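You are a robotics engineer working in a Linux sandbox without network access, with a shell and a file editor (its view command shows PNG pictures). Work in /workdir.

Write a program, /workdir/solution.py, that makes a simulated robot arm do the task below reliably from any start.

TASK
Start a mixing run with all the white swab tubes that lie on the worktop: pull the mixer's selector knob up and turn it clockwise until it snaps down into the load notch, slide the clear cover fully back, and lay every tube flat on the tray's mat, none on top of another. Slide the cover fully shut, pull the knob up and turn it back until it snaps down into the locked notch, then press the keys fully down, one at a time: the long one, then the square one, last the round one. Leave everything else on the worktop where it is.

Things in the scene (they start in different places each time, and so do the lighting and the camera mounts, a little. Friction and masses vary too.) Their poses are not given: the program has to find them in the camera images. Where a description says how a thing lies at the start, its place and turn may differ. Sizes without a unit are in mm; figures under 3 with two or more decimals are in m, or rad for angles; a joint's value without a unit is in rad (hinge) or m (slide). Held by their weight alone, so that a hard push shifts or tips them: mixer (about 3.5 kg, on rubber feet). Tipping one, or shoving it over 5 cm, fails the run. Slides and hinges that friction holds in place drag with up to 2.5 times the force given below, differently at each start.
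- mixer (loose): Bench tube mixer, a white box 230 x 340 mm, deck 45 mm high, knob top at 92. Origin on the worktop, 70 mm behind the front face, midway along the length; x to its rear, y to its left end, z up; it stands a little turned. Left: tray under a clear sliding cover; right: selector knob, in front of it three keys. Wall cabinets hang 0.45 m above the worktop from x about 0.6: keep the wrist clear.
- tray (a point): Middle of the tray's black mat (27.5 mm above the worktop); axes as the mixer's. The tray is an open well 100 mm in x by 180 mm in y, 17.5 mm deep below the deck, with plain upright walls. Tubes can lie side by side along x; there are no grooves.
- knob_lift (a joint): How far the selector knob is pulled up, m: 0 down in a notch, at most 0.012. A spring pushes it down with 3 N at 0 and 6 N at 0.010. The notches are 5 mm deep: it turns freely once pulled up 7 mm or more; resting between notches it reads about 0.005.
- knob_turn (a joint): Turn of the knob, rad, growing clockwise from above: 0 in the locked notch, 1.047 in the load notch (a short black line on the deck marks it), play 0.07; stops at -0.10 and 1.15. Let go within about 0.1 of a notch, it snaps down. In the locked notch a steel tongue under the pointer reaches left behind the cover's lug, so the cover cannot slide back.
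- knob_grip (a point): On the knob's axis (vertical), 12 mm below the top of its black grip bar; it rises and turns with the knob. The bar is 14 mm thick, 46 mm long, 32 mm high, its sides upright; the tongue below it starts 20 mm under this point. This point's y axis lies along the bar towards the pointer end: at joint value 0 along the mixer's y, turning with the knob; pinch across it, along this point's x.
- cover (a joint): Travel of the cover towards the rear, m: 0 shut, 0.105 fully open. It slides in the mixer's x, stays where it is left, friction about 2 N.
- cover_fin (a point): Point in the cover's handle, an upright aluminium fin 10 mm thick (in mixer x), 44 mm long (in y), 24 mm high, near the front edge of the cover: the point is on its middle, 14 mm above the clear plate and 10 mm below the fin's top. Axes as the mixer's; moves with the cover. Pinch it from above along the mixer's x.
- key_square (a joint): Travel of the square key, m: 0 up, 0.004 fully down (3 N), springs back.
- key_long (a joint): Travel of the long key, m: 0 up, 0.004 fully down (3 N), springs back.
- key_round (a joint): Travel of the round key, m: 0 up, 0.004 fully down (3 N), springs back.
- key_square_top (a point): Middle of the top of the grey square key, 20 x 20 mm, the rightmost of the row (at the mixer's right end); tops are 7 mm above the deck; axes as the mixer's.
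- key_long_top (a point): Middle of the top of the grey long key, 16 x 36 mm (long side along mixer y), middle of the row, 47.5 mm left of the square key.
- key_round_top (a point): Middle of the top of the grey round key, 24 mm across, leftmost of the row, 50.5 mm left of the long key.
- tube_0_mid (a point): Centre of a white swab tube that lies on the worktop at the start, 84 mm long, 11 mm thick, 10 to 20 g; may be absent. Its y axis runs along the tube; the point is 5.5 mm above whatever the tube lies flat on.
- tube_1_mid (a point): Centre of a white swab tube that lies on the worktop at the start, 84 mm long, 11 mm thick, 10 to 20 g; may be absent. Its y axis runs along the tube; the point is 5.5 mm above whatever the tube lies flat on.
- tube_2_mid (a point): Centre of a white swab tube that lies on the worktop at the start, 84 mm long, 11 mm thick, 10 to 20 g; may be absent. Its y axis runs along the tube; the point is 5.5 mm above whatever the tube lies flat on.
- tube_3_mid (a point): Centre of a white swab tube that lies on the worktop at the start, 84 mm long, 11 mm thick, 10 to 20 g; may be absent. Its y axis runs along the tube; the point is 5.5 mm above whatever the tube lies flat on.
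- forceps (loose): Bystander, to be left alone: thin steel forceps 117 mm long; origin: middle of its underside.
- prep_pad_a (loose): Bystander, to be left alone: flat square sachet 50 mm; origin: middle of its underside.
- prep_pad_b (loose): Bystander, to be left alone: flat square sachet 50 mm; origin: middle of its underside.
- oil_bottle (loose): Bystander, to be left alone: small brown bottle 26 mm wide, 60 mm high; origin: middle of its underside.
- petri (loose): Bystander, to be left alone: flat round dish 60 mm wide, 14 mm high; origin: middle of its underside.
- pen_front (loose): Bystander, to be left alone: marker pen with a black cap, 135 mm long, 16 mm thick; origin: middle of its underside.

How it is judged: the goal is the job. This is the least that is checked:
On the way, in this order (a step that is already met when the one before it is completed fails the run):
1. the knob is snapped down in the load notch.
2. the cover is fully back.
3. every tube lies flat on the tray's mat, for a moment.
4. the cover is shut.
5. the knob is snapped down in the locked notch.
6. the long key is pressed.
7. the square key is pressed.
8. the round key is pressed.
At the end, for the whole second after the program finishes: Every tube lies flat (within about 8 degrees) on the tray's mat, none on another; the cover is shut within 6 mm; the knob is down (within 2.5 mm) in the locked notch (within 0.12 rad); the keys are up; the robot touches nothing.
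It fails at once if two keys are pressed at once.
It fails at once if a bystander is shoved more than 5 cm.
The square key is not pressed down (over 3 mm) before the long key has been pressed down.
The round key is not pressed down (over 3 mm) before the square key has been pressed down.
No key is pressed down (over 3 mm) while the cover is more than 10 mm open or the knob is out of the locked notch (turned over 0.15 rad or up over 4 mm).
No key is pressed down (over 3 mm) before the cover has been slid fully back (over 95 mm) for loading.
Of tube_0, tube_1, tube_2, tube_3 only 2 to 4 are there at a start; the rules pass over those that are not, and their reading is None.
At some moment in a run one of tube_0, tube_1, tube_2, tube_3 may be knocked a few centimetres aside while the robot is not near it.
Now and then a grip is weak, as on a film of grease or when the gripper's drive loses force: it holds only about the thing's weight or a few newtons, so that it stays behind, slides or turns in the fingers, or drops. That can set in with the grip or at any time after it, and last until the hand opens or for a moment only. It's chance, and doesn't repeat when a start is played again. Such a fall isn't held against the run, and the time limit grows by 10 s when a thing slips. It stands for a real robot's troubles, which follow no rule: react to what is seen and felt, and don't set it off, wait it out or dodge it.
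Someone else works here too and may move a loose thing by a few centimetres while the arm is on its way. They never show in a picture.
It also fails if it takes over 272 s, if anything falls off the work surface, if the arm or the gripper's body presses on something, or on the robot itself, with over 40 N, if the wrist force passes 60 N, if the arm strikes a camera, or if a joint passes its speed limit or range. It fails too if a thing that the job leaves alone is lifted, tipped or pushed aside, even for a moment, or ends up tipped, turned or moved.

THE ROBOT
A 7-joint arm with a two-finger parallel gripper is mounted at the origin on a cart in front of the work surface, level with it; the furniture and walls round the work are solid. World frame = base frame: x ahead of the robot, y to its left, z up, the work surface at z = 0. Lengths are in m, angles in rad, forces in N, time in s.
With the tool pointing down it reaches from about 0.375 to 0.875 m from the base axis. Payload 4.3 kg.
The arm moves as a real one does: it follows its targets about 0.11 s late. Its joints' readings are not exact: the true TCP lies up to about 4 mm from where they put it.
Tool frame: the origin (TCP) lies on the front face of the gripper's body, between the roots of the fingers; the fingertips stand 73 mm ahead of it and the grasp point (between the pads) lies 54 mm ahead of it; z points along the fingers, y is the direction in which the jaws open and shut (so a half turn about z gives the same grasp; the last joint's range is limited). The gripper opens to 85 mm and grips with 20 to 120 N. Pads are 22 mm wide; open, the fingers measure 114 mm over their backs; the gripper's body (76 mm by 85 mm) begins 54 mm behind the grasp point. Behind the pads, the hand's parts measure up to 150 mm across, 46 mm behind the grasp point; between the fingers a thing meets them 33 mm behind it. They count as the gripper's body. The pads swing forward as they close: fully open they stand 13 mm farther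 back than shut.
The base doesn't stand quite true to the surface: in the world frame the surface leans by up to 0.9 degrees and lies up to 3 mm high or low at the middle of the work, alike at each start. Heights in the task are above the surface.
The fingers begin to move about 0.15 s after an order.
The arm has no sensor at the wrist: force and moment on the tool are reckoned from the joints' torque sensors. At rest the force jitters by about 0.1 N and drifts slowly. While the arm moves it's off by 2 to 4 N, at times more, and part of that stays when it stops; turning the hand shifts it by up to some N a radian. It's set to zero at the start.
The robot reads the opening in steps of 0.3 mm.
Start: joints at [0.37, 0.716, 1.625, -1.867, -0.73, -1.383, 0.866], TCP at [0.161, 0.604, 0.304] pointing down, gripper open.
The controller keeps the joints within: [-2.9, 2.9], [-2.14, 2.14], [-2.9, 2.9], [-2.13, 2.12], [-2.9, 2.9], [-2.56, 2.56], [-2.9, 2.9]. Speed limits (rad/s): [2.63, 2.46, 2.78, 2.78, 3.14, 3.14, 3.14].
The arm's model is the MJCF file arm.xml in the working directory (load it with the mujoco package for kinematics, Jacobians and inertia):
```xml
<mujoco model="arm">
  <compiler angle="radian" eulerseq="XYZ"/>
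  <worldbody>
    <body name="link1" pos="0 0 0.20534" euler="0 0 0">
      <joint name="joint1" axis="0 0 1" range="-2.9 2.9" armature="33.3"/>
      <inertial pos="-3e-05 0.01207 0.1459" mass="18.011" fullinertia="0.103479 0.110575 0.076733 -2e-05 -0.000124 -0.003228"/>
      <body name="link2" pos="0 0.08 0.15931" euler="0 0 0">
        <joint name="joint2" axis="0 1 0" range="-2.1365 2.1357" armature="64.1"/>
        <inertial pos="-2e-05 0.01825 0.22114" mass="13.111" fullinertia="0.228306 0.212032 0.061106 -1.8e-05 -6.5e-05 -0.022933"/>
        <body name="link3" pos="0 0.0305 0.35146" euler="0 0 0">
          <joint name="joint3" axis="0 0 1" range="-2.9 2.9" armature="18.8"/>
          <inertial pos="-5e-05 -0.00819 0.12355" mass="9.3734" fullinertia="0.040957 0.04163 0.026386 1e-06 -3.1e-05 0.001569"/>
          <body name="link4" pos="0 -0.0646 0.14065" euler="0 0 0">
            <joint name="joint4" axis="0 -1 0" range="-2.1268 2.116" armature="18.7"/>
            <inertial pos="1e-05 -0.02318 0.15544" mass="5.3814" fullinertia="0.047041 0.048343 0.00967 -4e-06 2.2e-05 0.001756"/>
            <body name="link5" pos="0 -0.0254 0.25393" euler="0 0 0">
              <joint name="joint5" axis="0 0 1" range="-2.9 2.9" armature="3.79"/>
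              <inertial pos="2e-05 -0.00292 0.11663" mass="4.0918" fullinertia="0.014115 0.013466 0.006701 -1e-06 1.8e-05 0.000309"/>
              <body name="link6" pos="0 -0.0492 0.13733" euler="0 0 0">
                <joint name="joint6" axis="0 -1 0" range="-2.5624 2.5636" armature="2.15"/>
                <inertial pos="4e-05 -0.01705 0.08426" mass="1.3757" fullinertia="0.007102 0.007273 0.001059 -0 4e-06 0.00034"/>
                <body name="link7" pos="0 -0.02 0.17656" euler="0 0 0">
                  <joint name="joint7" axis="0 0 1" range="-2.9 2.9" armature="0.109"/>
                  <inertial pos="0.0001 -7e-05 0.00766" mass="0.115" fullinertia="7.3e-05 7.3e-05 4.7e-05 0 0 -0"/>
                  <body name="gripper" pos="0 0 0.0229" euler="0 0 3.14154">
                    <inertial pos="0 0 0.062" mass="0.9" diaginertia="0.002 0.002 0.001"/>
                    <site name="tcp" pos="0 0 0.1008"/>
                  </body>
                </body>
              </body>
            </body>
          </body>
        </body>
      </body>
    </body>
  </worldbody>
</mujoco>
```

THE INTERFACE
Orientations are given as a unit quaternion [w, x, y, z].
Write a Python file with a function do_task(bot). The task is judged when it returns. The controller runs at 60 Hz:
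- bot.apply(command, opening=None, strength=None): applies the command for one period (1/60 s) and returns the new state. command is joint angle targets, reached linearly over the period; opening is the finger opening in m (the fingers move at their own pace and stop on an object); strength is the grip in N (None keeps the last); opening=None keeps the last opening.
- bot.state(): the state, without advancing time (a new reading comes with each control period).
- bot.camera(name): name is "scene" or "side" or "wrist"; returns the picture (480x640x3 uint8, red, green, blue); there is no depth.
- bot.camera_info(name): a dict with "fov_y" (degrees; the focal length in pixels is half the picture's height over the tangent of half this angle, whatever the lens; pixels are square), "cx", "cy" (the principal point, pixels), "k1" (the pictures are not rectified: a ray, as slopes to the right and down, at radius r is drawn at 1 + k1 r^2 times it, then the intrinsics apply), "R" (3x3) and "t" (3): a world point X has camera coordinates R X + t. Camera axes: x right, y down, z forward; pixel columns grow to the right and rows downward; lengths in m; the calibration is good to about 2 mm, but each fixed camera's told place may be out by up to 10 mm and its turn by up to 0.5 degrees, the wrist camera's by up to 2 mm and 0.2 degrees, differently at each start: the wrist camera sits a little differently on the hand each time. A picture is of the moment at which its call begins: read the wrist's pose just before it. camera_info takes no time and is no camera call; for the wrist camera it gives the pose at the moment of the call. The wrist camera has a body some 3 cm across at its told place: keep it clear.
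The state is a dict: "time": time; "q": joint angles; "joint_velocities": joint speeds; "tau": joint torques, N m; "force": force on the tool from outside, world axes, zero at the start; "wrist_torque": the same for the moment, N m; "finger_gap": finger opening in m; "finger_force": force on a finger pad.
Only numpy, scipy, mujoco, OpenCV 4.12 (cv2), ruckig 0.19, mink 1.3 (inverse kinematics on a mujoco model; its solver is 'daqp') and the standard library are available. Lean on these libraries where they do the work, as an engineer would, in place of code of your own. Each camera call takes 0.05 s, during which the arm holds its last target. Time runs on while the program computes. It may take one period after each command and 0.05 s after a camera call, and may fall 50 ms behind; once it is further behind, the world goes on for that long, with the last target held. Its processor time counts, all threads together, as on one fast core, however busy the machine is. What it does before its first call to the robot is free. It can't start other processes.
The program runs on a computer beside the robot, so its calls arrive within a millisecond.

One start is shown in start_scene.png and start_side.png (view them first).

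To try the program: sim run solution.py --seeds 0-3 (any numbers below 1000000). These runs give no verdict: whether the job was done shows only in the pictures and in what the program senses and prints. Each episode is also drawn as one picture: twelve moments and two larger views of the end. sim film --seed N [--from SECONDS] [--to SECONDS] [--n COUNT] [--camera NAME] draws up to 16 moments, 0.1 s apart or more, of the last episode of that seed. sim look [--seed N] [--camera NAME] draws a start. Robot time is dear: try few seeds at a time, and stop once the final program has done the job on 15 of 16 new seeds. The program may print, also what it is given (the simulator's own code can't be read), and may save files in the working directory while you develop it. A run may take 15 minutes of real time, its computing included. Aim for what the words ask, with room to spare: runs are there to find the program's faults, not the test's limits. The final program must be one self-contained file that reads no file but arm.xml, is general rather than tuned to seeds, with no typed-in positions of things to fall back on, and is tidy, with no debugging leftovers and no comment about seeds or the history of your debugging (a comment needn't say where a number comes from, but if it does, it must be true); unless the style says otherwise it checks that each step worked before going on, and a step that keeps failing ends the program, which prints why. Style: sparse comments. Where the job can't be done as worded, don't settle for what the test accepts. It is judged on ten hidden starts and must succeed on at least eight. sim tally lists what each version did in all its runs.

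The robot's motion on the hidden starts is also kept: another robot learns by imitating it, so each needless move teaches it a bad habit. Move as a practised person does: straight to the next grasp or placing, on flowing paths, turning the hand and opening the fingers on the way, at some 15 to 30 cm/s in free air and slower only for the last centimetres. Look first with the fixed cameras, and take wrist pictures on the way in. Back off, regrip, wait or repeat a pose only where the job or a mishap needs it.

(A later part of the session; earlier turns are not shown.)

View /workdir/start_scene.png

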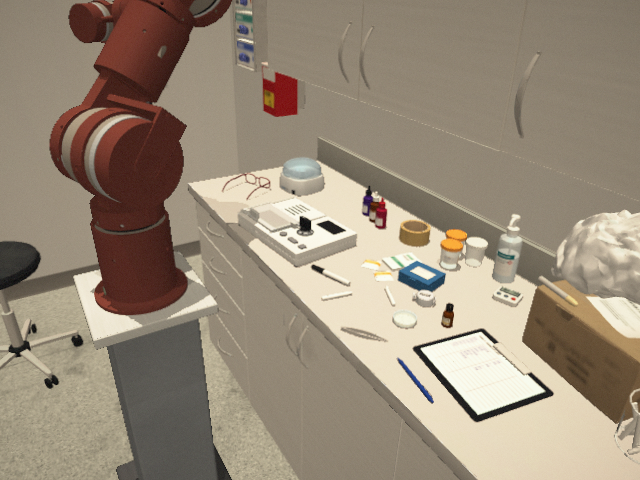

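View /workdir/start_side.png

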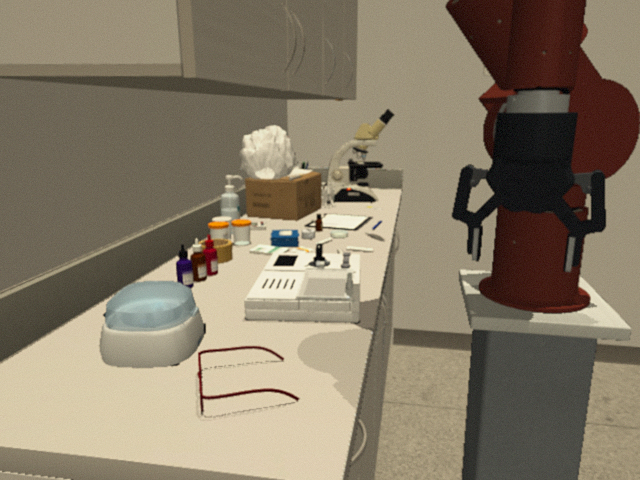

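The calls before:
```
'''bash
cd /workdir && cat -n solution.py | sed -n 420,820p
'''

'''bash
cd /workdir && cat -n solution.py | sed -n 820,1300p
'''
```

```text
   420	        sharp, rays = seen & (rise.sum(1) > 0.12), points - view.eye
   421	        jacobian = np.c_[normals[:, :2], -(normals * rays).sum(1) / rays[:, 2],
   422	                         np.cross(points - frame.p, normals)[:, 2]]
   423	        x, prior = np.zeros(4), np.array([0.05, 0.05, 200 if cover_open else 1, 1e-3])
   424	        for scale in (reach / 2, 0.001, 0.0006, 0.0006):
   425	            weighted = jacobian.T * (sharp / (1 + ((jacobian @ x - miss) / scale) ** 2) ** 2)
   426	            x = np.linalg.solve(weighted @ jacobian + np.diag(prior),
   427	                                weighted @ miss + prior * [0, 0, height - frame.p[2], 0])
   428	        frame = Frame(frame.p + x[:3], frame.yaw + x[3])
   429	    agree = sharp & (abs(jacobian @ x - miss) < 0.0008)
   430	    for axis in (3, 4):
   431	        facing = abs(edges[:, axis]) > 0.7
   432	        if (agree & facing).sum() < max(8, 0.5 * (seen & facing).sum()):
   433	            return None
   434	    return frame
   435	
   436	
   437	def read_knob(view, mixer):
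   438	    """Turn and lift of the knob from the white line on its bar; None if that is not seen."""
   439	    angles, lifts = np.arange(-0.2, 1.25, 0.02), np.arange(-0.002, 0.008, 0.001)
   440	    line = [(0, r, 0) for r in np.linspace(0.0025, 0.0195, 12)] * 2
   441	    around = [(s * 0.002, r, 0) for s in (-1, 1) for r in np.linspace(0.003, 0.019, 6)]
   442	    around += [(0, r, 0) for r in (0.0, 0.001, 0.021, 0.022)] * 3
   443	    pattern = np.array([np.array(line + around) @ rz(-a).T for a in angles]) + [*KNOB[:2], KNOB_TOP]
   444	    points = pattern[:, None] + lifts[:, None, None] * UP
   445	    shade, free = view.sample(mixer.world(points.reshape(-1, 48, 3)), view.shade)
   446	    score = ((shade[:, :24].mean(1) - shade[:, 24:].mean(1)) * free.all(1)).reshape(len(angles), -1)
   447	    i, j = np.unravel_index(score.argmax(), score.shape)
   448	    return (angles[i], lifts[j]) if score[i, j] > 0.3 else None
   449	
   450	
   451	def read_cover(view, mixer):
   452	    """Travel of the cover from where the black mat ends; None if no mat shows."""
   453	    x = np.arange(TRAY[0], 0.060, 0.0005)
   454	    points = np.stack(np.broadcast_arrays(x, np.linspace(-0.005, 0.150, 32)[:, None], COVER_TOP), -1)
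   455	    shade, free = view.sample(mixer.world(points), view.shade)
   456	    black = shade < np.percentile(shade[free], 90) - 0.9 if free.any() else free
   457	    edges = free[:, 6:] & free[:, :-6] & black[:, :-6] & (shade[:, 6:] - shade[:, :-6] > 0.6)
   458	    votes = edges.sum(0)
   459	    return x[3:-3][votes > 0.8 * votes.max()].mean() - COVER_FRONT if votes.max() > 8 else None
   460	
   461	
   462	# ---------------------------------------------------------------- the tubes
   463	
   464	def stripes(shade, rows, contrast):
   465	    """Evidence, per pixel, that it is brighter and that it is darker than both sides `rows` away."""
   466	    padded = np.pad(shade, ((rows, rows), (0, 0)), "edge")
   467	    above, below = padded[:-2 * rows], padded[2 * rows:]
   468	    return (np.clip((shade - np.maximum(above, below)) / contrast, -0.5, 1),
   469	            np.clip((np.minimum(above, below) - shade) / (2 * contrast), 0, 1))
   470	
   471	
   472	def stripe_candidates(view, area, half_x, half_y, step=0.002):
   473	    """Bright tube-long stripes in a level area, best first. White stands out most in blue."""
   474	    points = area.grid(half_x, half_y, step)
   475	    rgb, free = view.sample(points, view.image)
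   476	    shade, free = cv2.GaussianBlur(logarithm(rgb[..., 2]), (3, 3), 0.7), free.astype(np.float32)
   477	    h, w = shade.shape
   478	    best, heading = np.zeros((2, h, w), np.float32)
   479	    for angle in np.arange(0, np.pi, np.pi / 24):
   480	        size = np.int32(abs(rz(angle)[:2, :2]) @ [w, h]) + 2
   481	        turn = cv2.getRotationMatrix2D((w / 2, h / 2), np.degrees(angle), 1)
   482	        turn[:, 2] += (size - [w, h]) / 2
   483	        turned = cv2.warpAffine(shade, turn, size, borderMode=cv2.BORDER_REPLICATE)
   484	        bright, dark = stripes(turned, 6, 0.04) if view.far else stripes(turned, 4, 0.08)
   485	        if view.far:
   486	            bright = 0.7 * bright + 0.3 * cv2.dilate(dark, np.ones((9, 1)))
   487	        score = cv2.blur(bright * cv2.erode(cv2.warpAffine(free, turn, size), np.ones((9, 1))), (39, 1))
   488	        score = cv2.warpAffine(score, turn, (w, h), flags=cv2.INTER_LINEAR | cv2.WARP_INVERSE_MAP)
   489	        heading[score > best] = angle
   490	        best = np.maximum(best, score)
   491	    peaks = np.argwhere((best > (0.6 if view.far else 0.5)) & (best == cv2.dilate(best, np.ones((7, 7)))))
   492	    return [Frame(points[r, c], area.yaw + heading[r, c]) for r, c in sorted(peaks, key=lambda rc: -best[tuple(rc)])]
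   493	
   494	
   495	ALONG, ACROSS = np.arange(-80, 81), np.arange(-24, 25)
   496	CORE, AXIS = abs(ALONG) <= 38, abs(ACROSS) <= 2
   497	ENDS = [(side * ALONG > 50) & (side * ALONG < 66) for side in (-1, 1)]
   498	
   499	
   500	def fit_tube(view, tube):
   501	    """Centres a candidate on its stripe; None unless it looks like a tube.
   502	
   503	    It works on a patch of millimetre pixels: columns ALONG the tube, rows ACROSS it.
   504	    """
   505	    near_axis = abs(ACROSS) <= 6
   506	    for last in (False, False, True):
   507	        rgb, free = view.sample(tube.grid(0.080, 0.024, 0.001), view.image)
   508	        colour = cv2.GaussianBlur(logarithm(rgb), (5, 3), 0)
   509	        axis_seen, free = free[AXIS].all(0), cv2.erode(free.astype(np.uint8), np.ones((17, 1))) > 0
   510	        blue, seen = colour[..., 2], free[24]
   511	        bright = np.maximum(stripes(blue, 12, 0.04)[0] if view.far else stripes(blue, 8, 0.08)[0], 0) * free
   512	        line, band = bright[AXIS].max(0), bright[near_axis][:, CORE]
   513	        mass = band.sum(0)
   514	        if (mass > 1).sum() < 30:
   515	            return None
   516	        if last:
   517	            break
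   518	        middle, weight = ACROSS[near_axis] @ band / (mass + 1e-6), np.minimum(mass, 4)
   519	        for _ in range(2):
   520	            slope, offset = np.polyfit(ALONG[CORE], middle, 1, w=weight)
   521	            weight = np.minimum(mass, 4) / (1 + (slope * ALONG[CORE] + offset - middle) ** 2)
   522	        fit = np.convolve((line - 0.45) * seen, np.ones(83), "same")[abs(ALONG) <= 25]
   523	        slide = np.flatnonzero(fit > fit.max() - 0.5).mean() - 25
   524	        tube = Frame(tube.world([slide * 0.001, (slope * slide + offset) * 0.001, 0]), tube.yaw + np.arctan(slope))
   525	
   526	    if (CORE & seen).sum() < 50 or line[CORE & seen].mean() < (0.85 if view.far else 0.65):
   527	        return None
   528	    if max(line[end].mean() for end in ENDS) > 0.5:
   529	        return None
   530	    if is_coloured_or_capped(colour, seen, 0.15 if view.far else 0.3):
   531	        return None
   532	    return tube if (lies_on_worktop(colour) if view.far else has_tube_outline(blue, axis_seen)) else None
   533	
   534	
   535	def is_coloured_or_capped(colour, seen, contrast):
   536	    """True for a stripe among coloured things, and for the pen with its black cap."""
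   537	    red, columns = colour[..., 0], CORE & seen
   538	    hue = red - colour[..., 2]
   539	    hue -= np.median(hue[24, columns])
   540	    darkest = red[abs(ACROSS) <= 6].min(0)
   541	    black = ((np.minimum(red[:10].max(0), red[-10:].max(0)) > darkest + contrast)
   542	             & (darkest < np.percentile(red[24, columns], 30) - 0.45) & (hue[24] < 0.3) & seen)
   543	    caps = [(end, side * ALONG > 50) for side, end in zip((-1, 1), ENDS)]
   544	    return ((abs(hue) > 0.35)[:, abs(ALONG) < 55].mean() > 0.1
   545	            or any(all(black[part].sum() > max(0.6 * seen[part].sum(), 3) for part in cap) for cap in caps))
   546	
   547	
   548	def lies_on_worktop(colour):
   549	    """From afar: bare worktop, a little darker than the tube, shows beyond one end and along one side."""
   550	    def bare(lift):
   551	        return ((lift > 0.02) & (lift < 0.4)).mean() > 0.55
   552	
   553	    blue, green = colour[..., 2], colour[..., 1] - colour[..., 0]
   554	    level = blue[AXIS].max(0)
   555	    return (any(bare(np.median(level[CORE]) - level[end]) for end in ENDS)
   556	            and any(bare((level - blue[abs(ACROSS - row) <= 3])[:, CORE]) for row in (-20, -12, 12, 20))
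   557	            and (green - np.median(green[24, CORE]) > 0.15).mean() < 0.03)
   558	
   559	
   560	def has_tube_outline(blue, seen):
   561	    """From close by: the stripe is a little brighter than the worktop and as thick and long as a tube."""
   562	    level = blue[AXIS].mean(0)
   563	    profile = np.median((blue - level)[:, CORE & seen], 1)
   564	    if sum(0.08 < -profile[24 + row] < 0.27 for row in (-20, -14, 14, 20)) < 2:
   565	        return False
   566	    thickness, stops = 0.0, []
   567	    for side in (-1, 1):
   568	        outward = profile[24::side][:12].copy()
   569	        outward[:outward[:4].argmax()] = outward[:4].max()
   570	        half = (outward[0] + outward[5:].min()) / 2
   571	        thickness += np.interp(-half, -np.minimum.accumulate(outward), np.arange(12))
   572	        end = level[80::side][35:50]
   573	        if seen[80::side][35:50].all():
   574	            stops.append((end[:-4] - end[4:]).max())
   575	    return bool(stops) and np.mean(stops) > 0.07 and thickness < (9.0 if max(stops) > 0.65 else 11.8)
   576	
   577	
   578	def find_tubes(view, area, half_x, half_y, allowed):
   579	    tubes, tried = [], []
   580	    for candidate in stripe_candidates(view, area, half_x, half_y):
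   581	        if allowed(candidate) and all(apart(candidate.p, p) > 0.008 for p in tried):
   582	            tried.append(candidate.p)
   583	            tube = fit_tube(view, candidate)
   584	            if tube and allowed(tube) and not any(same_tube(tube, t, 0.007) for t in tubes):
   585	                tubes.append(tube)
   586	    return tubes
   587	
   588	
   589	def in_full_view(view, tube):
   590	    """True if the picture also shows what lies beyond the tube's ends."""
   591	    return view.sample(tube.grid(0.060, 0.008, 0.004), view.shade)[1].all()
   592	
   593	
   594	def tube_on_deck(view, mixer):
   595	    """The best pair of parallel edges on the deck's right half, if it is clear enough to be a tube.
   596	
   597	    White on white, a tube is not brighter than its ground.
   598	    """
   599	    points = Frame(np.array([0.01, -0.11, DECK + 0.008]), 0.0).grid(0.115, 0.10, 0.001)
   600	    rgb, free = view.sample(mixer.world(points), view.image)
   601	    free = cv2.erode(free.astype(np.uint8), np.ones((7, 7))) * (points[..., 1] < TRAY[2] - 0.006)
   602	    if not free.any():
   603	        return None
   604	    shade = cv2.GaussianBlur(logarithm(rgb[..., 2]), (0, 0), 0.8)
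   605	    gy, gx = np.gradient(shade)
   606	    pale = (shade > np.median(shade[free > 0]) - 1) & (np.linalg.norm(points[..., :2] - KNOB[:2], axis=2) > 0.02)
   607	    before_display = outside(points, (BODY[0], 0.089, BODY[2], 0)) < -0.006
   608	    (h, w), best, tube = shade.shape, 0.5, None
   609	    for angle in np.arange(0, np.pi, np.pi / 60):
   610	        c, s = np.cos(angle), np.sin(angle)
   611	        edge = np.clip((abs(gy * c - gx * s) - 2 * abs(gx * c + gy * s)) / 0.012, 0, 1) * free
   612	        if abs(np.sin(2 * angle)) < 0.5:
   613	            edge *= before_display
   614	        turn = cv2.getRotationMatrix2D((w / 2, h / 2), np.degrees(angle), 1)
   615	        edge, inside = cv2.split(cv2.warpAffine(np.float32(np.dstack([edge, pale])), turn, (w, h)))
   616	        edge = cv2.dilate(cv2.blur(edge, (7, 1)), np.ones((3, 1)))
   617	        score = cv2.blur(np.minimum(np.roll(edge, 5, 0), np.roll(edge, -5, 0)) * inside, (81, 3))
   618	        _, top, _, pixel = cv2.minMaxLoc(score)
   619	        middle = points[0, 0] + 0.001 * np.r_[cv2.invertAffineTransform(turn) @ [*pixel, 1], 0]
   620	        if top > best and outside(middle, BODY) < 0:
   621	            best, tube = top, Frame(middle, angle)
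   622	    if not tube:
   623	        return None
   624	    on_keys = spacing(tube.spine()[3:-3], KEY_EDGES) < 0.003
   625	    tube.p[2] = (KEY_TOP if on_keys else DECK) + TUBE_RADIUS
   626	    return Frame(mixer.world(tube.p), mixer.yaw + tube.yaw)
   627	
   628	
   629	MAT_MIDDLE = np.array([0, (TRAY[2] + TRAY[3]) / 2, MAT + TUBE_RADIUS])
   630	MAT_CELLS = Frame(MAT_MIDDLE, 0.0).grid(0.048, 0.090, 0.002)
   631	LEAST_CELLS = 50
   632	PLACES = ([Frame(np.array([-0.001, y, 0]), 0.0) for y in np.arange(0.129, 0.008, -0.004)]
   633	          + [Frame(np.array([x, y, 0]), np.pi / 2) for y in (0.105, 0.07, 0.04) for x in (-0.02, 0.005)])
   634	
   635	
   636	def white_on_mat(view, mixer):
   637	    """Which of the mat's cells are in view, and on which something white lies."""
   638	    shade, free = view.sample(mixer.world(MAT_CELLS), view.shade)
   639	    eye = mixer.local(view.eye)
   640	    for height, margin in ((MAT, 0.002), (COVER_TOP, 0.005)):
   641	        free &= outside(eye + (MAT_CELLS - eye) * (eye[2] - height) / (eye[2] - MAT_MIDDLE[2]), TRAY) < -margin
   642	    stands_out = cv2.morphologyEx(np.where(free, shade, 0), cv2.MORPH_TOPHAT, np.ones((25, 25))) > 0.6
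   643	    white = free & stands_out & (shade > np.percentile(view.shade[::8, ::8], 90) - 0.95)
   644	    return free, cv2.morphologyEx(white.astype(np.uint8), cv2.MORPH_OPEN, np.ones((3, 3))) > 0
   645	
   646	
   647	def tubes_in_tray(white):
   648	    """Splits the white cells of the mat into tubes, the plainest first; all in the mixer's frame."""
   649	    angles, tubes = np.arange(0, np.pi, np.pi / 90), []
   650	    while len(white) > LEAST_CELLS:
   651	        lanes = np.round((white - MAT_MIDDLE)[:, :2] @ [-np.sin(angles), np.cos(angles)] / 0.001).astype(int) + 120
   652	        votes = np.float32([np.bincount(column, minlength=241) for column in lanes.T])
   653	        band, side = (cv2.boxFilter(votes, -1, (width, 1), normalize=False) for width in (11, 5))
   654	        k, lane = np.unravel_index((band - np.minimum(np.roll(side, 9, 1), np.roll(side, -9, 1))).argmax(), band.shape)
   655	        if band[k, lane] < LEAST_CELLS:
   656	            break
   657	        axis, own = rz(angles[k])[:, 0], abs(lanes[:, k] - lane) <= 8
   658	        own &= abs(white @ axis - np.quantile(white[own] @ axis, 0.5, method="lower")) < 0.6 * TUBE_LENGTH
   659	        middle = white[own].mean(0)
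   660	        ends = middle + np.outer(np.percentile((white[own] - middle) @ axis, [1, 99]), axis)
   661	        inner = min(ends, key=lambda end: outside(end, TRAY))
   662	        if outside(inner, TRAY) < -0.012:
   663	            middle = inner + np.sign((middle - inner) @ axis) * (TUBE_LENGTH / 2 - 0.001) * axis
   664	        tubes.append(Frame(middle, angles[k]))
   665	        white = white[~own]
   666	    return tubes
   667	
   668	
   669	def misplaced(tubes):
   670	    """One of the tubes in the tray that rests on the rim or crosses another, if there is one."""
   671	    over_rim = [tube for tube in tubes if outside(tube.spine(), TRAY).max() > -0.0005]
   672	    crossed = [a for a in tubes for b in tubes if a is not b and spacing(a.spine()[1:-1], b.spine()[1:-1]) < 0.006]
   673	    return next(iter(over_rim + sorted(crossed, key=lambda tube: -abs(np.sin(tube.yaw)))), None)
   674	
   675	
   676	def distances(points, others):
   677	    """Distance in the plane from each point to the nearest of the others."""
   678	    return np.linalg.norm(points[:, None, :2] - others[:, :2], axis=2).min(1, initial=np.inf)
   679	
   680	
   681	def spacing(a, b):
   682	    return distances(a, b).min()
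   683	
   684	
   685	def misalignment(a, b):
   686	    return abs(np.sin(a.yaw - b.yaw))
   687	
   688	
   689	def same_tube(a, b, tolerance):
   690	    """True if two sightings agree; their place along the tube is much less sure than across it."""
   691	    along, across, _ = abs(b.local(a.p))
   692	    return along < 0.03 and across < tolerance and misalignment(a, b) < 0.4
   693	
   694	
   695	def held_offset(view, hand, axes):
   696	    """How far the held tube's middle lies ahead of the pinch point, from where its outline ends."""
   697	    along, across = np.arange(0.010, 0.080, 0.001), np.arange(-8, 9) * 0.001
   698	    points = (hand + along[:, None, None] * axes[:, 0] + across[:, None] * axes[:, 1]
   699	              + (TIP + TIP_CLEARANCE - TUBE_RADIUS) * axes[:, 2])
   700	    shade = cv2.blur(view.sample(points, view.shade)[0], (1, 3))
   701	    edge = np.clip(abs(shade[:, 2:] - shade[:, :-2]) / 0.12, 0, 1)
   702	    outline = np.minimum(edge[:, 1:5].max(1), edge[:, 10:14].max(1))
   703	    return along[np.cumsum(outline - 0.6).argmax()] - TUBE_LENGTH / 2
   704	
   705	
   706	def hand_clearance(obstacles, p, axes, opening):
   707	    """Least distance from the hand at p to the tops of the obstacles."""
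   708	    x, y, z = ((obstacles - p) @ axes).T
   709	    height = TIP - z
   710	    half_x = np.interp(height, [0, 0.030, 0.036, 0.068, 0.074], [0.009, 0.011, 0.020, 0.020, 0.038])
   711	    half_y = opening / 2 + np.interp(height, [0, 0.012, 0.038, 0.046, 0.090], [0.007, 0.015, 0.016, 0.031, 0.054])
   712	    return np.maximum(np.maximum(abs(x) - half_x, abs(y) - half_y), -3 * height).min(initial=np.inf)
   713	
   714	
   715	def disc(cells):
   716	    return cv2.getStructuringElement(cv2.MORPH_ELLIPSE, (cells, cells))
   717	
   718	
   719	def dish_cells(rasters, radius):
   720	    """The cells within round outlines of this radius that show in all the rasters."""
   721	    slopes = [(*np.gradient(shade), free) for shade, free in rasters]
   722	    seen = np.any([free for _, free in rasters], 0)
   723	    angles, score = np.arange(0, np.pi, np.pi / 12), np.zeros(seen.shape)
   724	    for c, s in zip(np.cos(angles), np.sin(angles)):
   725	        edge = np.where(seen, 1, 0.3)
   726	        for gy, gx, free in slopes:
   727	            radial = np.clip((abs(gx * c + gy * s) - 2 * abs(gy * c - gx * s)) / 0.02, 0, 1)
   728	            edge = np.minimum(edge, cv2.dilate(radial, np.ones((3, 3))) + ~free)
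   729	        score += sum(np.roll(edge, (round(r * s), round(r * c)), (0, 1)) for r in (-radius, radius))
   730	    centres = (score > 0.74 * 2 * len(angles)) & (score == cv2.dilate(score, np.ones((9, 9))))
   731	    return cv2.dilate(centres.astype(np.uint8), disc(2 * radius + 1)) > 0
   732	
   733	
   734	def clutter(views, tube):
   735	    """Points on top of what lies around a tube. Two views tell things from the hand's moving shadow."""
   736	    def cleaned(mask):
   737	        return cv2.dilate(cv2.erode(mask.astype(np.uint8), np.ones((3, 3))), disc(5)) > 0
   738	
   739	    points = Frame(tube.p + 0.003 * UP, tube.yaw).grid(0.11, 0.10, 0.002)
   740	    marked, seen, tall, rasters = True, False, False, []
   741	    for view in views:
   742	        rgb, free = view.sample(points, view.image)
   743	        red, _, blue = cv2.split(cv2.GaussianBlur(logarithm(rgb), (3, 3), 0.6))
   744	        pale = cv2.morphologyEx(np.where(free, blue, 9), cv2.MORPH_TOPHAT, disc(11))
   745	        dark = cv2.morphologyEx(np.where(free, red, 0), cv2.MORPH_BLACKHAT, disc(19))
   746	        coloured = abs(red - blue - np.median(red - blue)) > 0.4
   747	        marked &= (pale > 0.055) | (dark > 0.9) | ~free
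   748	        seen |= free
   749	        tall |= free & (dark > 0.4) & coloured
   750	        rasters.append((blue, free))
   751	    low = cleaned(marked & seen) | dish_cells(rasters, 15)
   752	    heights = np.maximum(LOW_THING * low, TALL_THING * cleaned(tall))
   753	    heights[outside(tube.local(points), (-0.048, 0.048, -0.007, 0.007)) < 0] = 0
   754	    points[..., 2] = tube.p[2] - TUBE_RADIUS + heights
   755	    return points[heights > cv2.erode(heights, np.ones((3, 3)))]
   756	
   757	
   758	def mixer_obstacles(knob_angle):
   759	    """Points on top of whatever stands up on the mixer with its cover open."""
   760	    def outline(box, z):
   761	        return box_edges((box[0] + box[1]) / 2, (box[2] + box[3]) / 2, box[1] - box[0], box[3] - box[2], z)[:, :3]
   762	
   763	    knob = np.vstack([outline((-0.007, 0.007, -0.023, 0.023), KNOB_TOP), outline((-0.004, 0.004, 0, 0.052), 0.060)])
   764	    return np.vstack([outline(BODY, DECK), outline(TRAY, COVER_TOP), knob @ rz(-knob_angle).T + [*KNOB[:2], 0],
   765	                      arc_edges(*KNOB[:2], 0.024, 0.056)[:, :3], KEY_EDGES[:, :3],
   766	                      box_edges(FIN[0] + COVER_TRAVEL, FIN[1], 0.010, 0.044, 0.076)[:, :3]])
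   767	
   768	
   769	# ---------------------------------------------------------------- the job
   770	
   771	@dataclass
   772	class Grasp:
   773	    p: np.ndarray
   774	    yaw: float
   775	    lean: np.ndarray
   776	    opening: float
   777	    creep: float = 0.0
   778	
   779	
   780	class Job:
   781	    def __init__(self, bot):
   782	        self.bot, self.arm, self.shift = bot, Arm(bot), np.zeros(3)
   783	        self.shift = mount_error(self.look())
   784	        self.cover_open, self.knob_angle = False, LOCKED
   785	        view = self.look("scene")
   786	        self.mixer, match = search_mixer(view, Frame(np.array([0.52, 0.10, 0.0]), 0.0), 0.21, 0.5)
   787	        if match < 0.15:
   788	            raise Failure("the mixer is not in sight")
   789	        self.waiting, self.not_tubes = [], []
   790	        self.covered, self.loaded = np.zeros(MAT_CELLS.shape[:2], bool), 0
   791	        self.note(view)
   792	
   793	    def look(self, name="wrist"):
   794	        self.arm.bridge_picture()
   795	        info = self.bot.camera_info(name)
   796	        if name == "wrist":
   797	            return View(self.bot.camera(name), info, self.arm.gap, self.shift)
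   798	        return View(self.bot.camera(name), info)
   799	
   800	    def track_mixer(self):
   801	        """Takes a wrist picture and updates the mixer's pose and the map of its mat; returns the view if that worked."""
   802	        view = self.look()
   803	        frame = fit_mixer(view, self.mixer, self.cover_open)
   804	        if not frame or apart(frame.p, self.mixer.p) > 0.003:
   805	            guess, _ = search_mixer(view, self.mixer, 0.066, 0.2, self.cover_open)
   806	            frame = fit_mixer(view, guess, self.cover_open)
   807	        if not frame:
   808	            return None
   809	        self.mixer = frame
   810	        if self.cover_open:
   811	            self.covered = np.where(*white_on_mat(view, frame), self.covered)
   812	        return view
   813	
   814	    def hover(self, point, turn, lean=(0, 0), until=None):
   815	        """Heads for a point over the mixer, looking on the way in. Returns the last view,
   816	        or None if `until` came true first."""
   817	        arm = self.arm
   818	        cruise = max(point[2], min(arm.goal[2] - self.mixer.p[2], CARRY))
   819	
   820	        def head(height, left=None):
```

```text
   820	        def head(height, left=None):
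   821	            arm.move(self.mixer.world([point[0], point[1], height]), self.mixer.yaw + turn, lean)
   822	            return left is not None and arm.run(left, until)
   823	
   824	        head(cruise)
   825	        if arm.time_left > 1.6:
   826	            if arm.run(0.85, until):
   827	                return None
   828	            self.track_mixer()
   829	        for attempt in range(1, 5):
   830	            if head(cruise, 0.45) or head(point[2], 0.33):
   831	                return None
   832	            before, view = self.mixer.world(point), self.track_mixer()
   833	            if view and apart(before, self.mixer.world(point)) < 0.008:
   834	                head(point[2])
   835	                return view
   836	            if not view:
   837	                head(cruise + 0.03 * attempt, 0)
   838	                self.track_mixer()
   839	        raise Failure("the mixer cannot be made out")
   840	
   841	    def rise(self, height, clear, until=None):
   842	        """Starts up to a height over the worktop and returns once the hand is above `clear`."""
   843	        arm, base = self.arm, self.mixer.p[2]
   844	        arm.move(np.r_[arm.goal[:2], base + height])
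   845	        arm.run(0, lambda: arm.pose[2] > base + clear or (until and until()))
   846	        arm.touching = False
   847	
   848	    # -- knob, cover and keys
   849	
   850	    def knob_is_at(self, view, angle):
   851	        reading = view and read_knob(view, self.mixer)
   852	        if reading:
   853	            self.knob_angle = reading[0]
   854	        return bool(reading) and abs(reading[0] - angle) < 0.11 and reading[1] < 0.0035
   855	
   856	    def turn_knob(self, target):
   857	        arm = self.arm
   858	
   859	        def lean(angle):
   860	            """The lean turns with the knob, so that the pads do not twist on the bar."""
   861	            return -arm.cabinet_lean(self.mixer.world(KNOB + 0.03 * UP)) * np.array([1, np.tan(LOAD / 2 - angle)])
   862	
   863	        def give_way():
   864	            return np.r_[0.0003 * (arm.force[:2] - np.clip(arm.force[:2], -5, 5)), 0]
   865	
   866	        def twist():
   867	            return arm.state["wrist_torque"] @ arm.hand()[1][:, 2]
   868	
   869	        for _ in range(6):
   870	            arm.opening = 0.040
   871	            view = self.hover(np.r_[KNOB[:2], CARRY], np.pi / 2 - self.knob_angle, lean(self.knob_angle))
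   872	            if self.knob_is_at(view, target):
   873	                return
   874	            arm.move(yaw=self.mixer.yaw + np.pi / 2 - self.knob_angle, lean=lean(self.knob_angle))
   875	            if arm.lower(self.mixer.world(KNOB)) and 0.011 < arm.grip(30) < 0.023:
   876	                resting = 0.005 if LOCKED + 0.12 < self.knob_angle < LOAD - 0.12 else 0.0
   877	                arm.drift, arm.touching = give_way, True
   878	                arm.move(np.r_[arm.goal[:2], arm.p[2] + 0.0093 - resting], speed=0.08)
   879	                arm.run()
   880	                unloaded = twist()
   881	                arm.move(yaw=self.mixer.yaw + np.pi / 2 - target, lean=lean(target), speed=0.2)
   882	                if arm.run(0.1, lambda: abs(twist() - unloaded) > 0.5):
   883	                    arm.brake()
   884	                else:
   885	                    arm.move(arm.goal[:3] - 0.003 * UP, speed=0.08)
   886	                    arm.run(0.15)
   887	                arm.drift = None
   888	            arm.release(0.040)
   889	            self.rise(CARRY, KNOB_TOP + TIP + 0.01)
   890	            if self.knob_is_at(self.track_mixer(), target):
   891	                return
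   892	            print("the knob is not in its notch; trying again")
   893	        raise Failure("the knob does not go into its notch")
   894	
   895	    def slide_cover(self, travel, end):
   896	        arm = self.arm
   897	        for _ in range(4):
   898	            arm.opening = 0.034
   899	            lean = arm.cabinet_lean(self.mixer.world(FIN + [COVER_TRAVEL, 0, 0.02]))
   900	            seen = read_cover(self.hover(FIN + [travel, 0, 0.045], np.pi / 2, (-lean, 0)), self.mixer)
   901	            if seen is not None and abs(seen - travel) > 0.003:
   902	                travel = seen
   903	                arm.move(self.mixer.world(FIN + [travel, 0, 0.045]))
   904	                arm.run(0.2)
   905	            stopped = False
   906	            if arm.lower(self.mixer.world(FIN + [travel, 0, 0])):
   907	                # Snug, not tight: squeezed, the fin would pass the arm's path errors on to the mixer.
   908	                snug = 0.012 + 0.02 * lean
   909	                arm.opening, arm.strength = snug, 20
   910	                arm.wait(0.6, lambda: arm.gap < snug + 0.002)
   911	                direction = rz(self.mixer.yaw)[:, 0] * np.sign(end - COVER_TRAVEL / 2)
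   912	                stopped = arm.push(self.mixer.world(FIN + [end, 0, 0]), direction, 4.5, 0.016, 0.014)
   913	                travel = np.clip(self.mixer.local(arm.p)[0] - FIN[0], 0, COVER_TRAVEL)
   914	            arm.release(0.034)
   915	            self.cover_open = travel > COVER_TRAVEL - 0.005
   916	            self.rise(CARRY, 0.1)
   917	            view = self.track_mixer()
   918	            seen = view and read_cover(view, self.mixer)
   919	            if seen is not None:
   920	                travel = seen
   921	            if abs(travel - end) < 0.003 and (stopped or seen is not None):
   922	                return
   923	            print("the cover is not at its stop; trying again")
   924	        raise Failure("the cover does not reach its stop")
   925	
   926	    def press(self, name):
   927	        arm, top = self.arm, np.r_[KEYS[name], KEY_TOP + TIP]
   928	        arm.opening = 0.0
   929	        for _ in range(3):
   930	            self.hover(top + 0.022 * UP, min(np.pi / 2, 1.5 - self.mixer.yaw))
   931	            bottom = self.mixer.world(top - KEY_TRAVEL * UP)
   932	            stopped = arm.push(bottom, -UP, 4, 0.005, 0.004)
   933	            height = arm.p[2] - bottom[2]
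   934	            self.rise(top[2] + 0.022, top[2] + 0.010)
   935	            if stopped and abs(height) < 0.002:
   936	                return
   937	            print(f"the {name} key did not go down; trying again")
   938	        raise Failure(f"the {name} key does not go down")
   939	
   940	    # -- finding tubes
   941	
   942	    def floor(self, p):
   943	        """Height of what a tube at p would lie on."""
   944	        local = self.mixer.local(p)
   945	        if outside(local, BODY) > 0:
   946	            return self.mixer.p[2] + WORKTOP_SLOPE @ (p - self.mixer.p)[:2]
   947	        if outside(local, TRAY) < 0:
   948	            return self.mixer.p[2] + MAT
   949	        return self.mixer.p[2] + (COVER_TOP if outside(local, OPEN_COVER) < 0 else DECK)
   950	
   951	    def laid(self, tubes):
   952	        return [Frame(np.r_[t.p[:2], self.floor(t.p) + TUBE_RADIUS], t.yaw) for t in tubes]
   953	
   954	    def tubes_near(self, view, p, half_x, half_y):
   955	        """Tubes on the worktop around p."""
   956	        height = self.mixer.p[2] + TUBE_RADIUS
   957	
   958	        def plausible(tube):
   959	            sight_line = tube.p + (view.eye - tube.p) * (DECK - height) / (view.eye[2] - height)
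   960	            return (outside(tube.p, REACH) < 0 < outside(self.mixer.local(tube.p), BODY)
   961	                    and outside(self.mixer.local(sight_line), BODY) > (0.01 if view.far else 0.003))
   962	
   963	        return self.laid(find_tubes(view, Frame(np.r_[p[:2], height], 0.0), half_x, half_y, plausible))
   964	
   965	    def note(self, view):
   966	        """Brings the list of tubes that wait on the worktop up to date; returns one that it gained, if any."""
   967	        if view.far:
   968	            found = self.tubes_near(view, np.array([0.52, -0.20]), 0.19, 0.38)
   969	            found = [t for t in found if all(apart(t.p, p) > 0.02 for p in self.not_tubes)]
   970	        else:
   971	            found = [t for t in self.tubes_near(view, view.eye, 0.20, 0.22) if in_full_view(view, t)]
   972	        new = [t for t in found if all(apart(t.p, old.p) > 0.025 for old in self.waiting)]
   973	        unseen = [old for old in self.waiting if all(apart(t.p, old.p) > 0.025 for t in found)]
   974	        # A new tube close to one that is no longer seen is that one, moved.
   975	        self.waiting = found + [old for old in unseen if all(apart(t.p, old.p) > 0.07 for t in new)]
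   976	        return next((t for t in new if all(apart(t.p, old.p) > 0.07 for old in unseen)), None)
   977	
   978	    @property
   979	    def white(self):
   980	        return MAT_CELLS[self.covered]
   981	
   982	    def survey(self, y):
   983	        """Looks down on the mixer from above its front."""
   984	        self.arm.opening = 0.060
   985	        self.arm.move(self.mixer.world([-0.045, y, 0.17]), self.mixer.yaw, (0, 0))
   986	        self.arm.run(0.1)
   987	        return self.track_mixer() or self.look()
   988	
   989	    def misplaced_tube(self):
   990	        """A tube that does not lie flat in the tray; a doubt is first checked with a clear view."""
   991	        if misplaced(tubes_in_tray(self.white)):
   992	            self.survey(0.06)
   993	            if tube := misplaced(tubes_in_tray(self.white)):
   994	                print("a tube does not lie flat; laying it anew")
   995	                return self.laid([Frame(self.mixer.world(tube.p), self.mixer.yaw + tube.yaw)])[0]
   996	        return None
   997	
   998	    def search(self):
   999	        """Returns a lost tube, or None if it fell into the tray. Looks from where the hand is,
  1000	        then from above the mixer, then from above the worktop."""
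  1001	        arm = self.arm
  1002	        arm.opening = 0.060
  1003	        self.rise(CARRY, CARRY - 0.005)
  1004	        if tube := self.note(self.look()) or self.note(self.look("scene")):
  1005	            return tube
  1006	        for y in (-0.02, -0.19, 0.07):
  1007	            view = self.survey(y)
  1008	            if len(tubes_in_tray(self.white)) > self.loaded:
  1009	                self.loaded += 1
  1010	                return None
  1011	            if tube := self.note(view) or self.note(self.look("scene")) or tube_on_deck(view, self.mixer):
  1012	                return tube
  1013	        for y in (0.3, 0.5):
  1014	            arm.move([0.40, self.mixer.p[1] - y, 0.17])
  1015	            arm.run(0.1)
  1016	            if tube := self.note(self.look()) or self.note(self.look("scene")):
  1017	                return tube
  1018	        raise Failure("a tube is lost and cannot be found")
  1019	
  1020	    # -- moving tubes
  1021	
  1022	    def plan_grasp(self, tube, around=np.zeros((0, 3))):
  1023	        """At the tube's middle, upright and with the fingers well open, unless something is in the way."""
  1024	        yaws = [y for y in tube.yaw % np.pi + np.pi * np.arange(-2, 2) if YAW_RANGE[0] <= y <= YAW_RANGE[1]]
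  1025	        yaw = min(yaws, key=lambda y: abs(y - self.arm.goal[3]))
  1026	        along, across, _ = rz(yaw).T
  1027	        obstacles = np.vstack([around, self.mixer.world(mixer_obstacles(self.knob_angle))])
  1028	        obstacles = obstacles[distances(obstacles, tube.p[None]) < 0.11]
  1029	        best = (-np.inf, None)
  1030	        for opening, tilt, offset in product((TUBE_OPENING, TIGHT_OPENING), (0, -0.2, 0.2),
  1031	                                             (0, -0.007, 0.007, -0.014, 0.014, -0.021, 0.021, -0.028, 0.028)):
  1032	            ample = 0.004 if opening == TUBE_OPENING else 0.001
  1033	            cost = 0.05 * abs(offset) + 0.007 * abs(tilt)
  1034	            if ample - cost > best[0]:
  1035	                lean = tilt * across
  1036	                p = tube.p + offset * along + (TIP + TIP_CLEARANCE - TUBE_RADIUS) * UP + 0.007 * lean
  1037	                p[2] += 0.015 * abs(tilt - self.arm.cabinet_lean(p) * across[0])
  1038	                room = min(hand_clearance(obstacles, p, hand_axes(yaw, lean), opening), ample)
  1039	                if room - cost > best[0]:
  1040	                    best = (room - cost, Grasp(p, yaw, lean[:2], opening))
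  1041	        grasp = best[1]
  1042	        axes = hand_axes(yaw, grasp.lean)
  1043	        while hand_clearance(obstacles, grasp.p + grasp.creep * UP, axes, TUBE_OPENING) < 0.002:
  1044	            grasp.creep += 0.004
  1045	        return grasp
  1046	
  1047	    def sight(self, tube):
  1048	        """The tube as the wrist camera sees it now, or None, and the view."""
  1049	        view = self.look()
  1050	        found = [t for t in self.tubes_near(view, tube.p, 0.105, 0.105)
  1051	                 if same_tube(t, tube, 0.018) or (apart(t.p, tube.p) < 0.07 and in_full_view(view, t))]
  1052	        return min(found, key=lambda t: apart(t.p, tube.p) + 0.03 * misalignment(t, tube), default=None), view
  1053	
  1054	    def reach_for(self, tube):
  1055	        """Brings the open fingers round a tube on the worktop.
  1056	
  1057	        Returns the tube and the first view of it, or two Nones if it is not there.
  1058	        """
  1059	        arm, level = self.arm, self.floor(tube.p)
  1060	
  1061	        def head(grasp, height=None, back=0.0):
  1062	            p = np.r_[grasp.p[:2], arm.goal[2] if height is None else height]
  1063	            arm.move(p - back * rz(grasp.yaw)[:, 0], grasp.yaw, grasp.lean)
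  1064	
  1065	        arm.opening, grasp = 0.042, self.plan_grasp(tube)
  1066	        # Coming in a little behind the tube keeps it clear of the fingers in the picture.
  1067	        way = tube.p[:2] - arm.goal[:2]
  1068	        behind = 0.03 * (way @ rz(grasp.yaw)[:2, 0] > -0.6 * np.linalg.norm(way))
  1069	        for height, back, left in ((CARRY, behind, 0.42), (CARRY, behind, 0.22), (CARRY, 0.04, 0), (0.105, 0, 0)):
  1070	            head(grasp, height, back)
  1071	            arm.run(left)
  1072	            seen, first_view = self.sight(tube)
  1073	            if seen:
  1074	                break
  1075	        else:
  1076	            return None, None
  1077	        tube, grasp = seen, self.plan_grasp(seen)
  1078	        head(grasp)
  1079	        arm.run(0.7)
  1080	        arm.move(grasp.p, speed=NEAR)
  1081	        arm.run(0, lambda: arm.pose[2] < level + 0.094)
  1082	        for _ in range(3):
  1083	            seen, view = self.sight(tube)
  1084	            tube, before = seen or tube, grasp
  1085	            grasp = self.plan_grasp(tube, clutter([first_view, view], tube))
  1086	            change = max(apart(before.p, grasp.p) / 0.015, misalignment(before, grasp) / 0.3)
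  1087	            if change < 1 and not grasp.creep and np.allclose(before.lean, grasp.lean, atol=0.1):
  1088	                break
  1089	            arm.brake()
  1090	            head(grasp, max(arm.goal[2], level + 0.075))
  1091	            arm.run(0.25)
  1092	            if change < 1:
  1093	                break
  1094	        if grasp.creep:
  1095	            self.feel_down(grasp)
  1096	        else:
  1097	            arm.opening = grasp.opening
  1098	            head(grasp)
  1099	            arm.lower(grasp.p)
  1100	        return tube, first_view
  1101	
  1102	    def feel_down(self, grasp):
  1103	        """Creeps the last way down and stops at the first touch."""
  1104	        arm = self.arm
  1105	        arm.opening = grasp.opening
  1106	        if arm.push(grasp.p + grasp.creep * UP, -UP, 3, 0.007, grasp.creep):
  1107	            arm.goal[2] += 0.001
  1108	        arm.touching = False
  1109	
  1110	    def reach_on_mixer(self, tube):
  1111	        """Brings the open fingers round a tube on the mixer, where little is sure about its height."""
  1112	        own = distances(self.white, self.mixer.local(tube.spine())) < 0.009
  1113	        self.loaded -= int(own.sum() > LEAST_CELLS)
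  1114	        self.covered[self.covered.copy()] = ~own
  1115	        grasp = self.plan_grasp(tube, self.mixer.world(self.white + TUBE_RADIUS * UP))
  1116	        self.arm.move(np.r_[grasp.p[:2], CARRY], grasp.yaw, grasp.lean)
  1117	        self.arm.run(0.3)
  1118	        grasp.creep = max(grasp.creep, self.mixer.p[2] + DECK + TIP + 0.012 - grasp.p[2], 0.012)
  1119	        self.feel_down(grasp)
  1120	
  1121	    def pick(self, guess):
  1122	        """Grips a tube; returns the two ends of its underside in the hand's frame, or None if it is not there."""
  1123	        arm, tube = self.arm, guess
  1124	        self.waiting = [t for t in self.waiting if t is not guess]
  1125	        if outside(self.mixer.local(guess.p), BODY) < 0:
  1126	            self.reach_on_mixer(guess)
  1127	            arm.grip(20)
  1128	        else:
  1129	            tube, view = self.reach_for(guess)
  1130	            if not tube:
  1131	                self.not_tubes.append(guess.p)
  1132	                return None
  1133	            arm.grip(20, lambda: self.note(view))
  1134	        self.waiting = [t for t in self.waiting if not same_tube(t, tube, 0.008)]
  1135	        p, axes = arm.hand()
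  1136	        return (tube.spine()[[0, -1]] - TUBE_RADIUS * UP - p) @ axes
  1137	
  1138	    def room(self, place):
  1139	        return min(spacing(place.spine(), self.white), FINGER_ROOM + 0.003)
  1140	
  1141	    def place(self, ends):
  1142	        """Lays the held tube on the mat, at the leftmost roomy place; False if it does not arrive there."""
  1143	        arm, gaps = self.arm, []
  1144	
  1145	        def dropped():
  1146	            gaps.append(arm.gap)
  1147	            return not holds_tube(arm.gap)
  1148	
  1149	        def approach():
  1150	            place = max(PLACES, key=self.room)
  1151	            return place, self.hover(place.world([-offset, 0, CARRY]), place.yaw, until=dropped)
  1152	
  1153	        if dropped():
  1154	            arm.release(max(TUBE_OPENING, arm.gap + 0.006))
  1155	            return False
  1156	        self.rise(CARRY, 0.1 if arm.p[2] > MAT else 0.033, dropped)
  1157	        offset = ends[:, 0].mean()
  1158	        spot, view = (None, None) if dropped() else approach()
  1159	        if view and self.room(spot) < min(max(map(self.room, PLACES)) - 0.002, FINGER_ROOM):
  1160	            spot, view = approach()
  1161	        if not view:
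  1162	            arm.brake()
  1163	            return False
  1164	        seen = held_offset(view, *arm.hand())
  1165	        if seen is not None and abs(seen - offset) > 0.003:
  1166	            offset = seen
  1167	        p = self.mixer.world(spot.world([-offset, 0, MAT + TIP]))
  1168	        hanging = ends @ hand_axes(arm.goal[3], (-arm.cabinet_lean(p), 0)).T
  1169	        # If the gap has changed, the grip gave way and the tube may have slid to the fingertips.
  1170	        spare = 0.006 if np.ptp(gaps[6:]) > 0.0002 else 0.002
  1171	        lowest = TIP_CLEARANCE + (2 * TUBE_RADIUS if self.room(spot) < FINGER_ROOM - 0.003 else 0)
  1172	        arm.lower(p + max(spare - hanging[:, 2].min() - TIP, lowest) * UP, 10)
  1173	        arm.release(0.019, lambda: self.note(self.look("scene")))
  1174	        self.rise(CARRY, COVER_TOP + TIP + 0.01)
  1175	        arm.opening = 0.042
  1176	        arm.run(0, lambda: arm.pose[2] > self.mixer.p[2] + 0.11)
  1177	        self.track_mixer()
  1178	        return (len(tubes_in_tray(self.white)) > self.loaded
  1179	                or (distances(self.white, spot.spine()) < 0.012).sum() > LEAST_CELLS)
  1180	
  1181	    def load(self):
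  1182	        self.note(self.look("scene"))
  1183	        lost = None
  1184	        for _ in range(14):
  1185	            nearest = min(self.waiting, key=lambda t: apart(t.p, self.mixer.p), default=None)
  1186	            tube = lost or self.misplaced_tube() or (self.loaded < MOST_TUBES and nearest)
  1187	            if not tube:
  1188	                return
  1189	            ends = self.pick(tube)
  1190	            if ends is None and not lost:
  1191	                print("no tube here after all")
  1192	                self.note(self.look("scene"))
  1193	            elif ends is not None and self.place(ends):
  1194	                self.loaded, lost = self.loaded + 1, None
  1195	            else:
  1196	                print("the tube got away; looking for it")
  1197	                lost = self.search()
  1198	        raise Failure("the tubes cannot be loaded")
  1199	
  1200	    def run(self):
  1201	        self.turn_knob(LOAD)
  1202	        self.slide_cover(0.0, COVER_TRAVEL)
  1203	        self.load()
  1204	        self.slide_cover(COVER_TRAVEL, 0.0)
  1205	        self.turn_knob(LOCKED)
  1206	        for name in KEYS:
  1207	            self.press(name)
  1208	        self.rise(CARRY, CARRY)
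  1209	
  1210	
  1211	def do_task(bot):
  1212	    try:
  1213	        Job(bot).run()
  1214	    except Failure as reason:
  1215	        print(f"Stopped: {reason}.")
```

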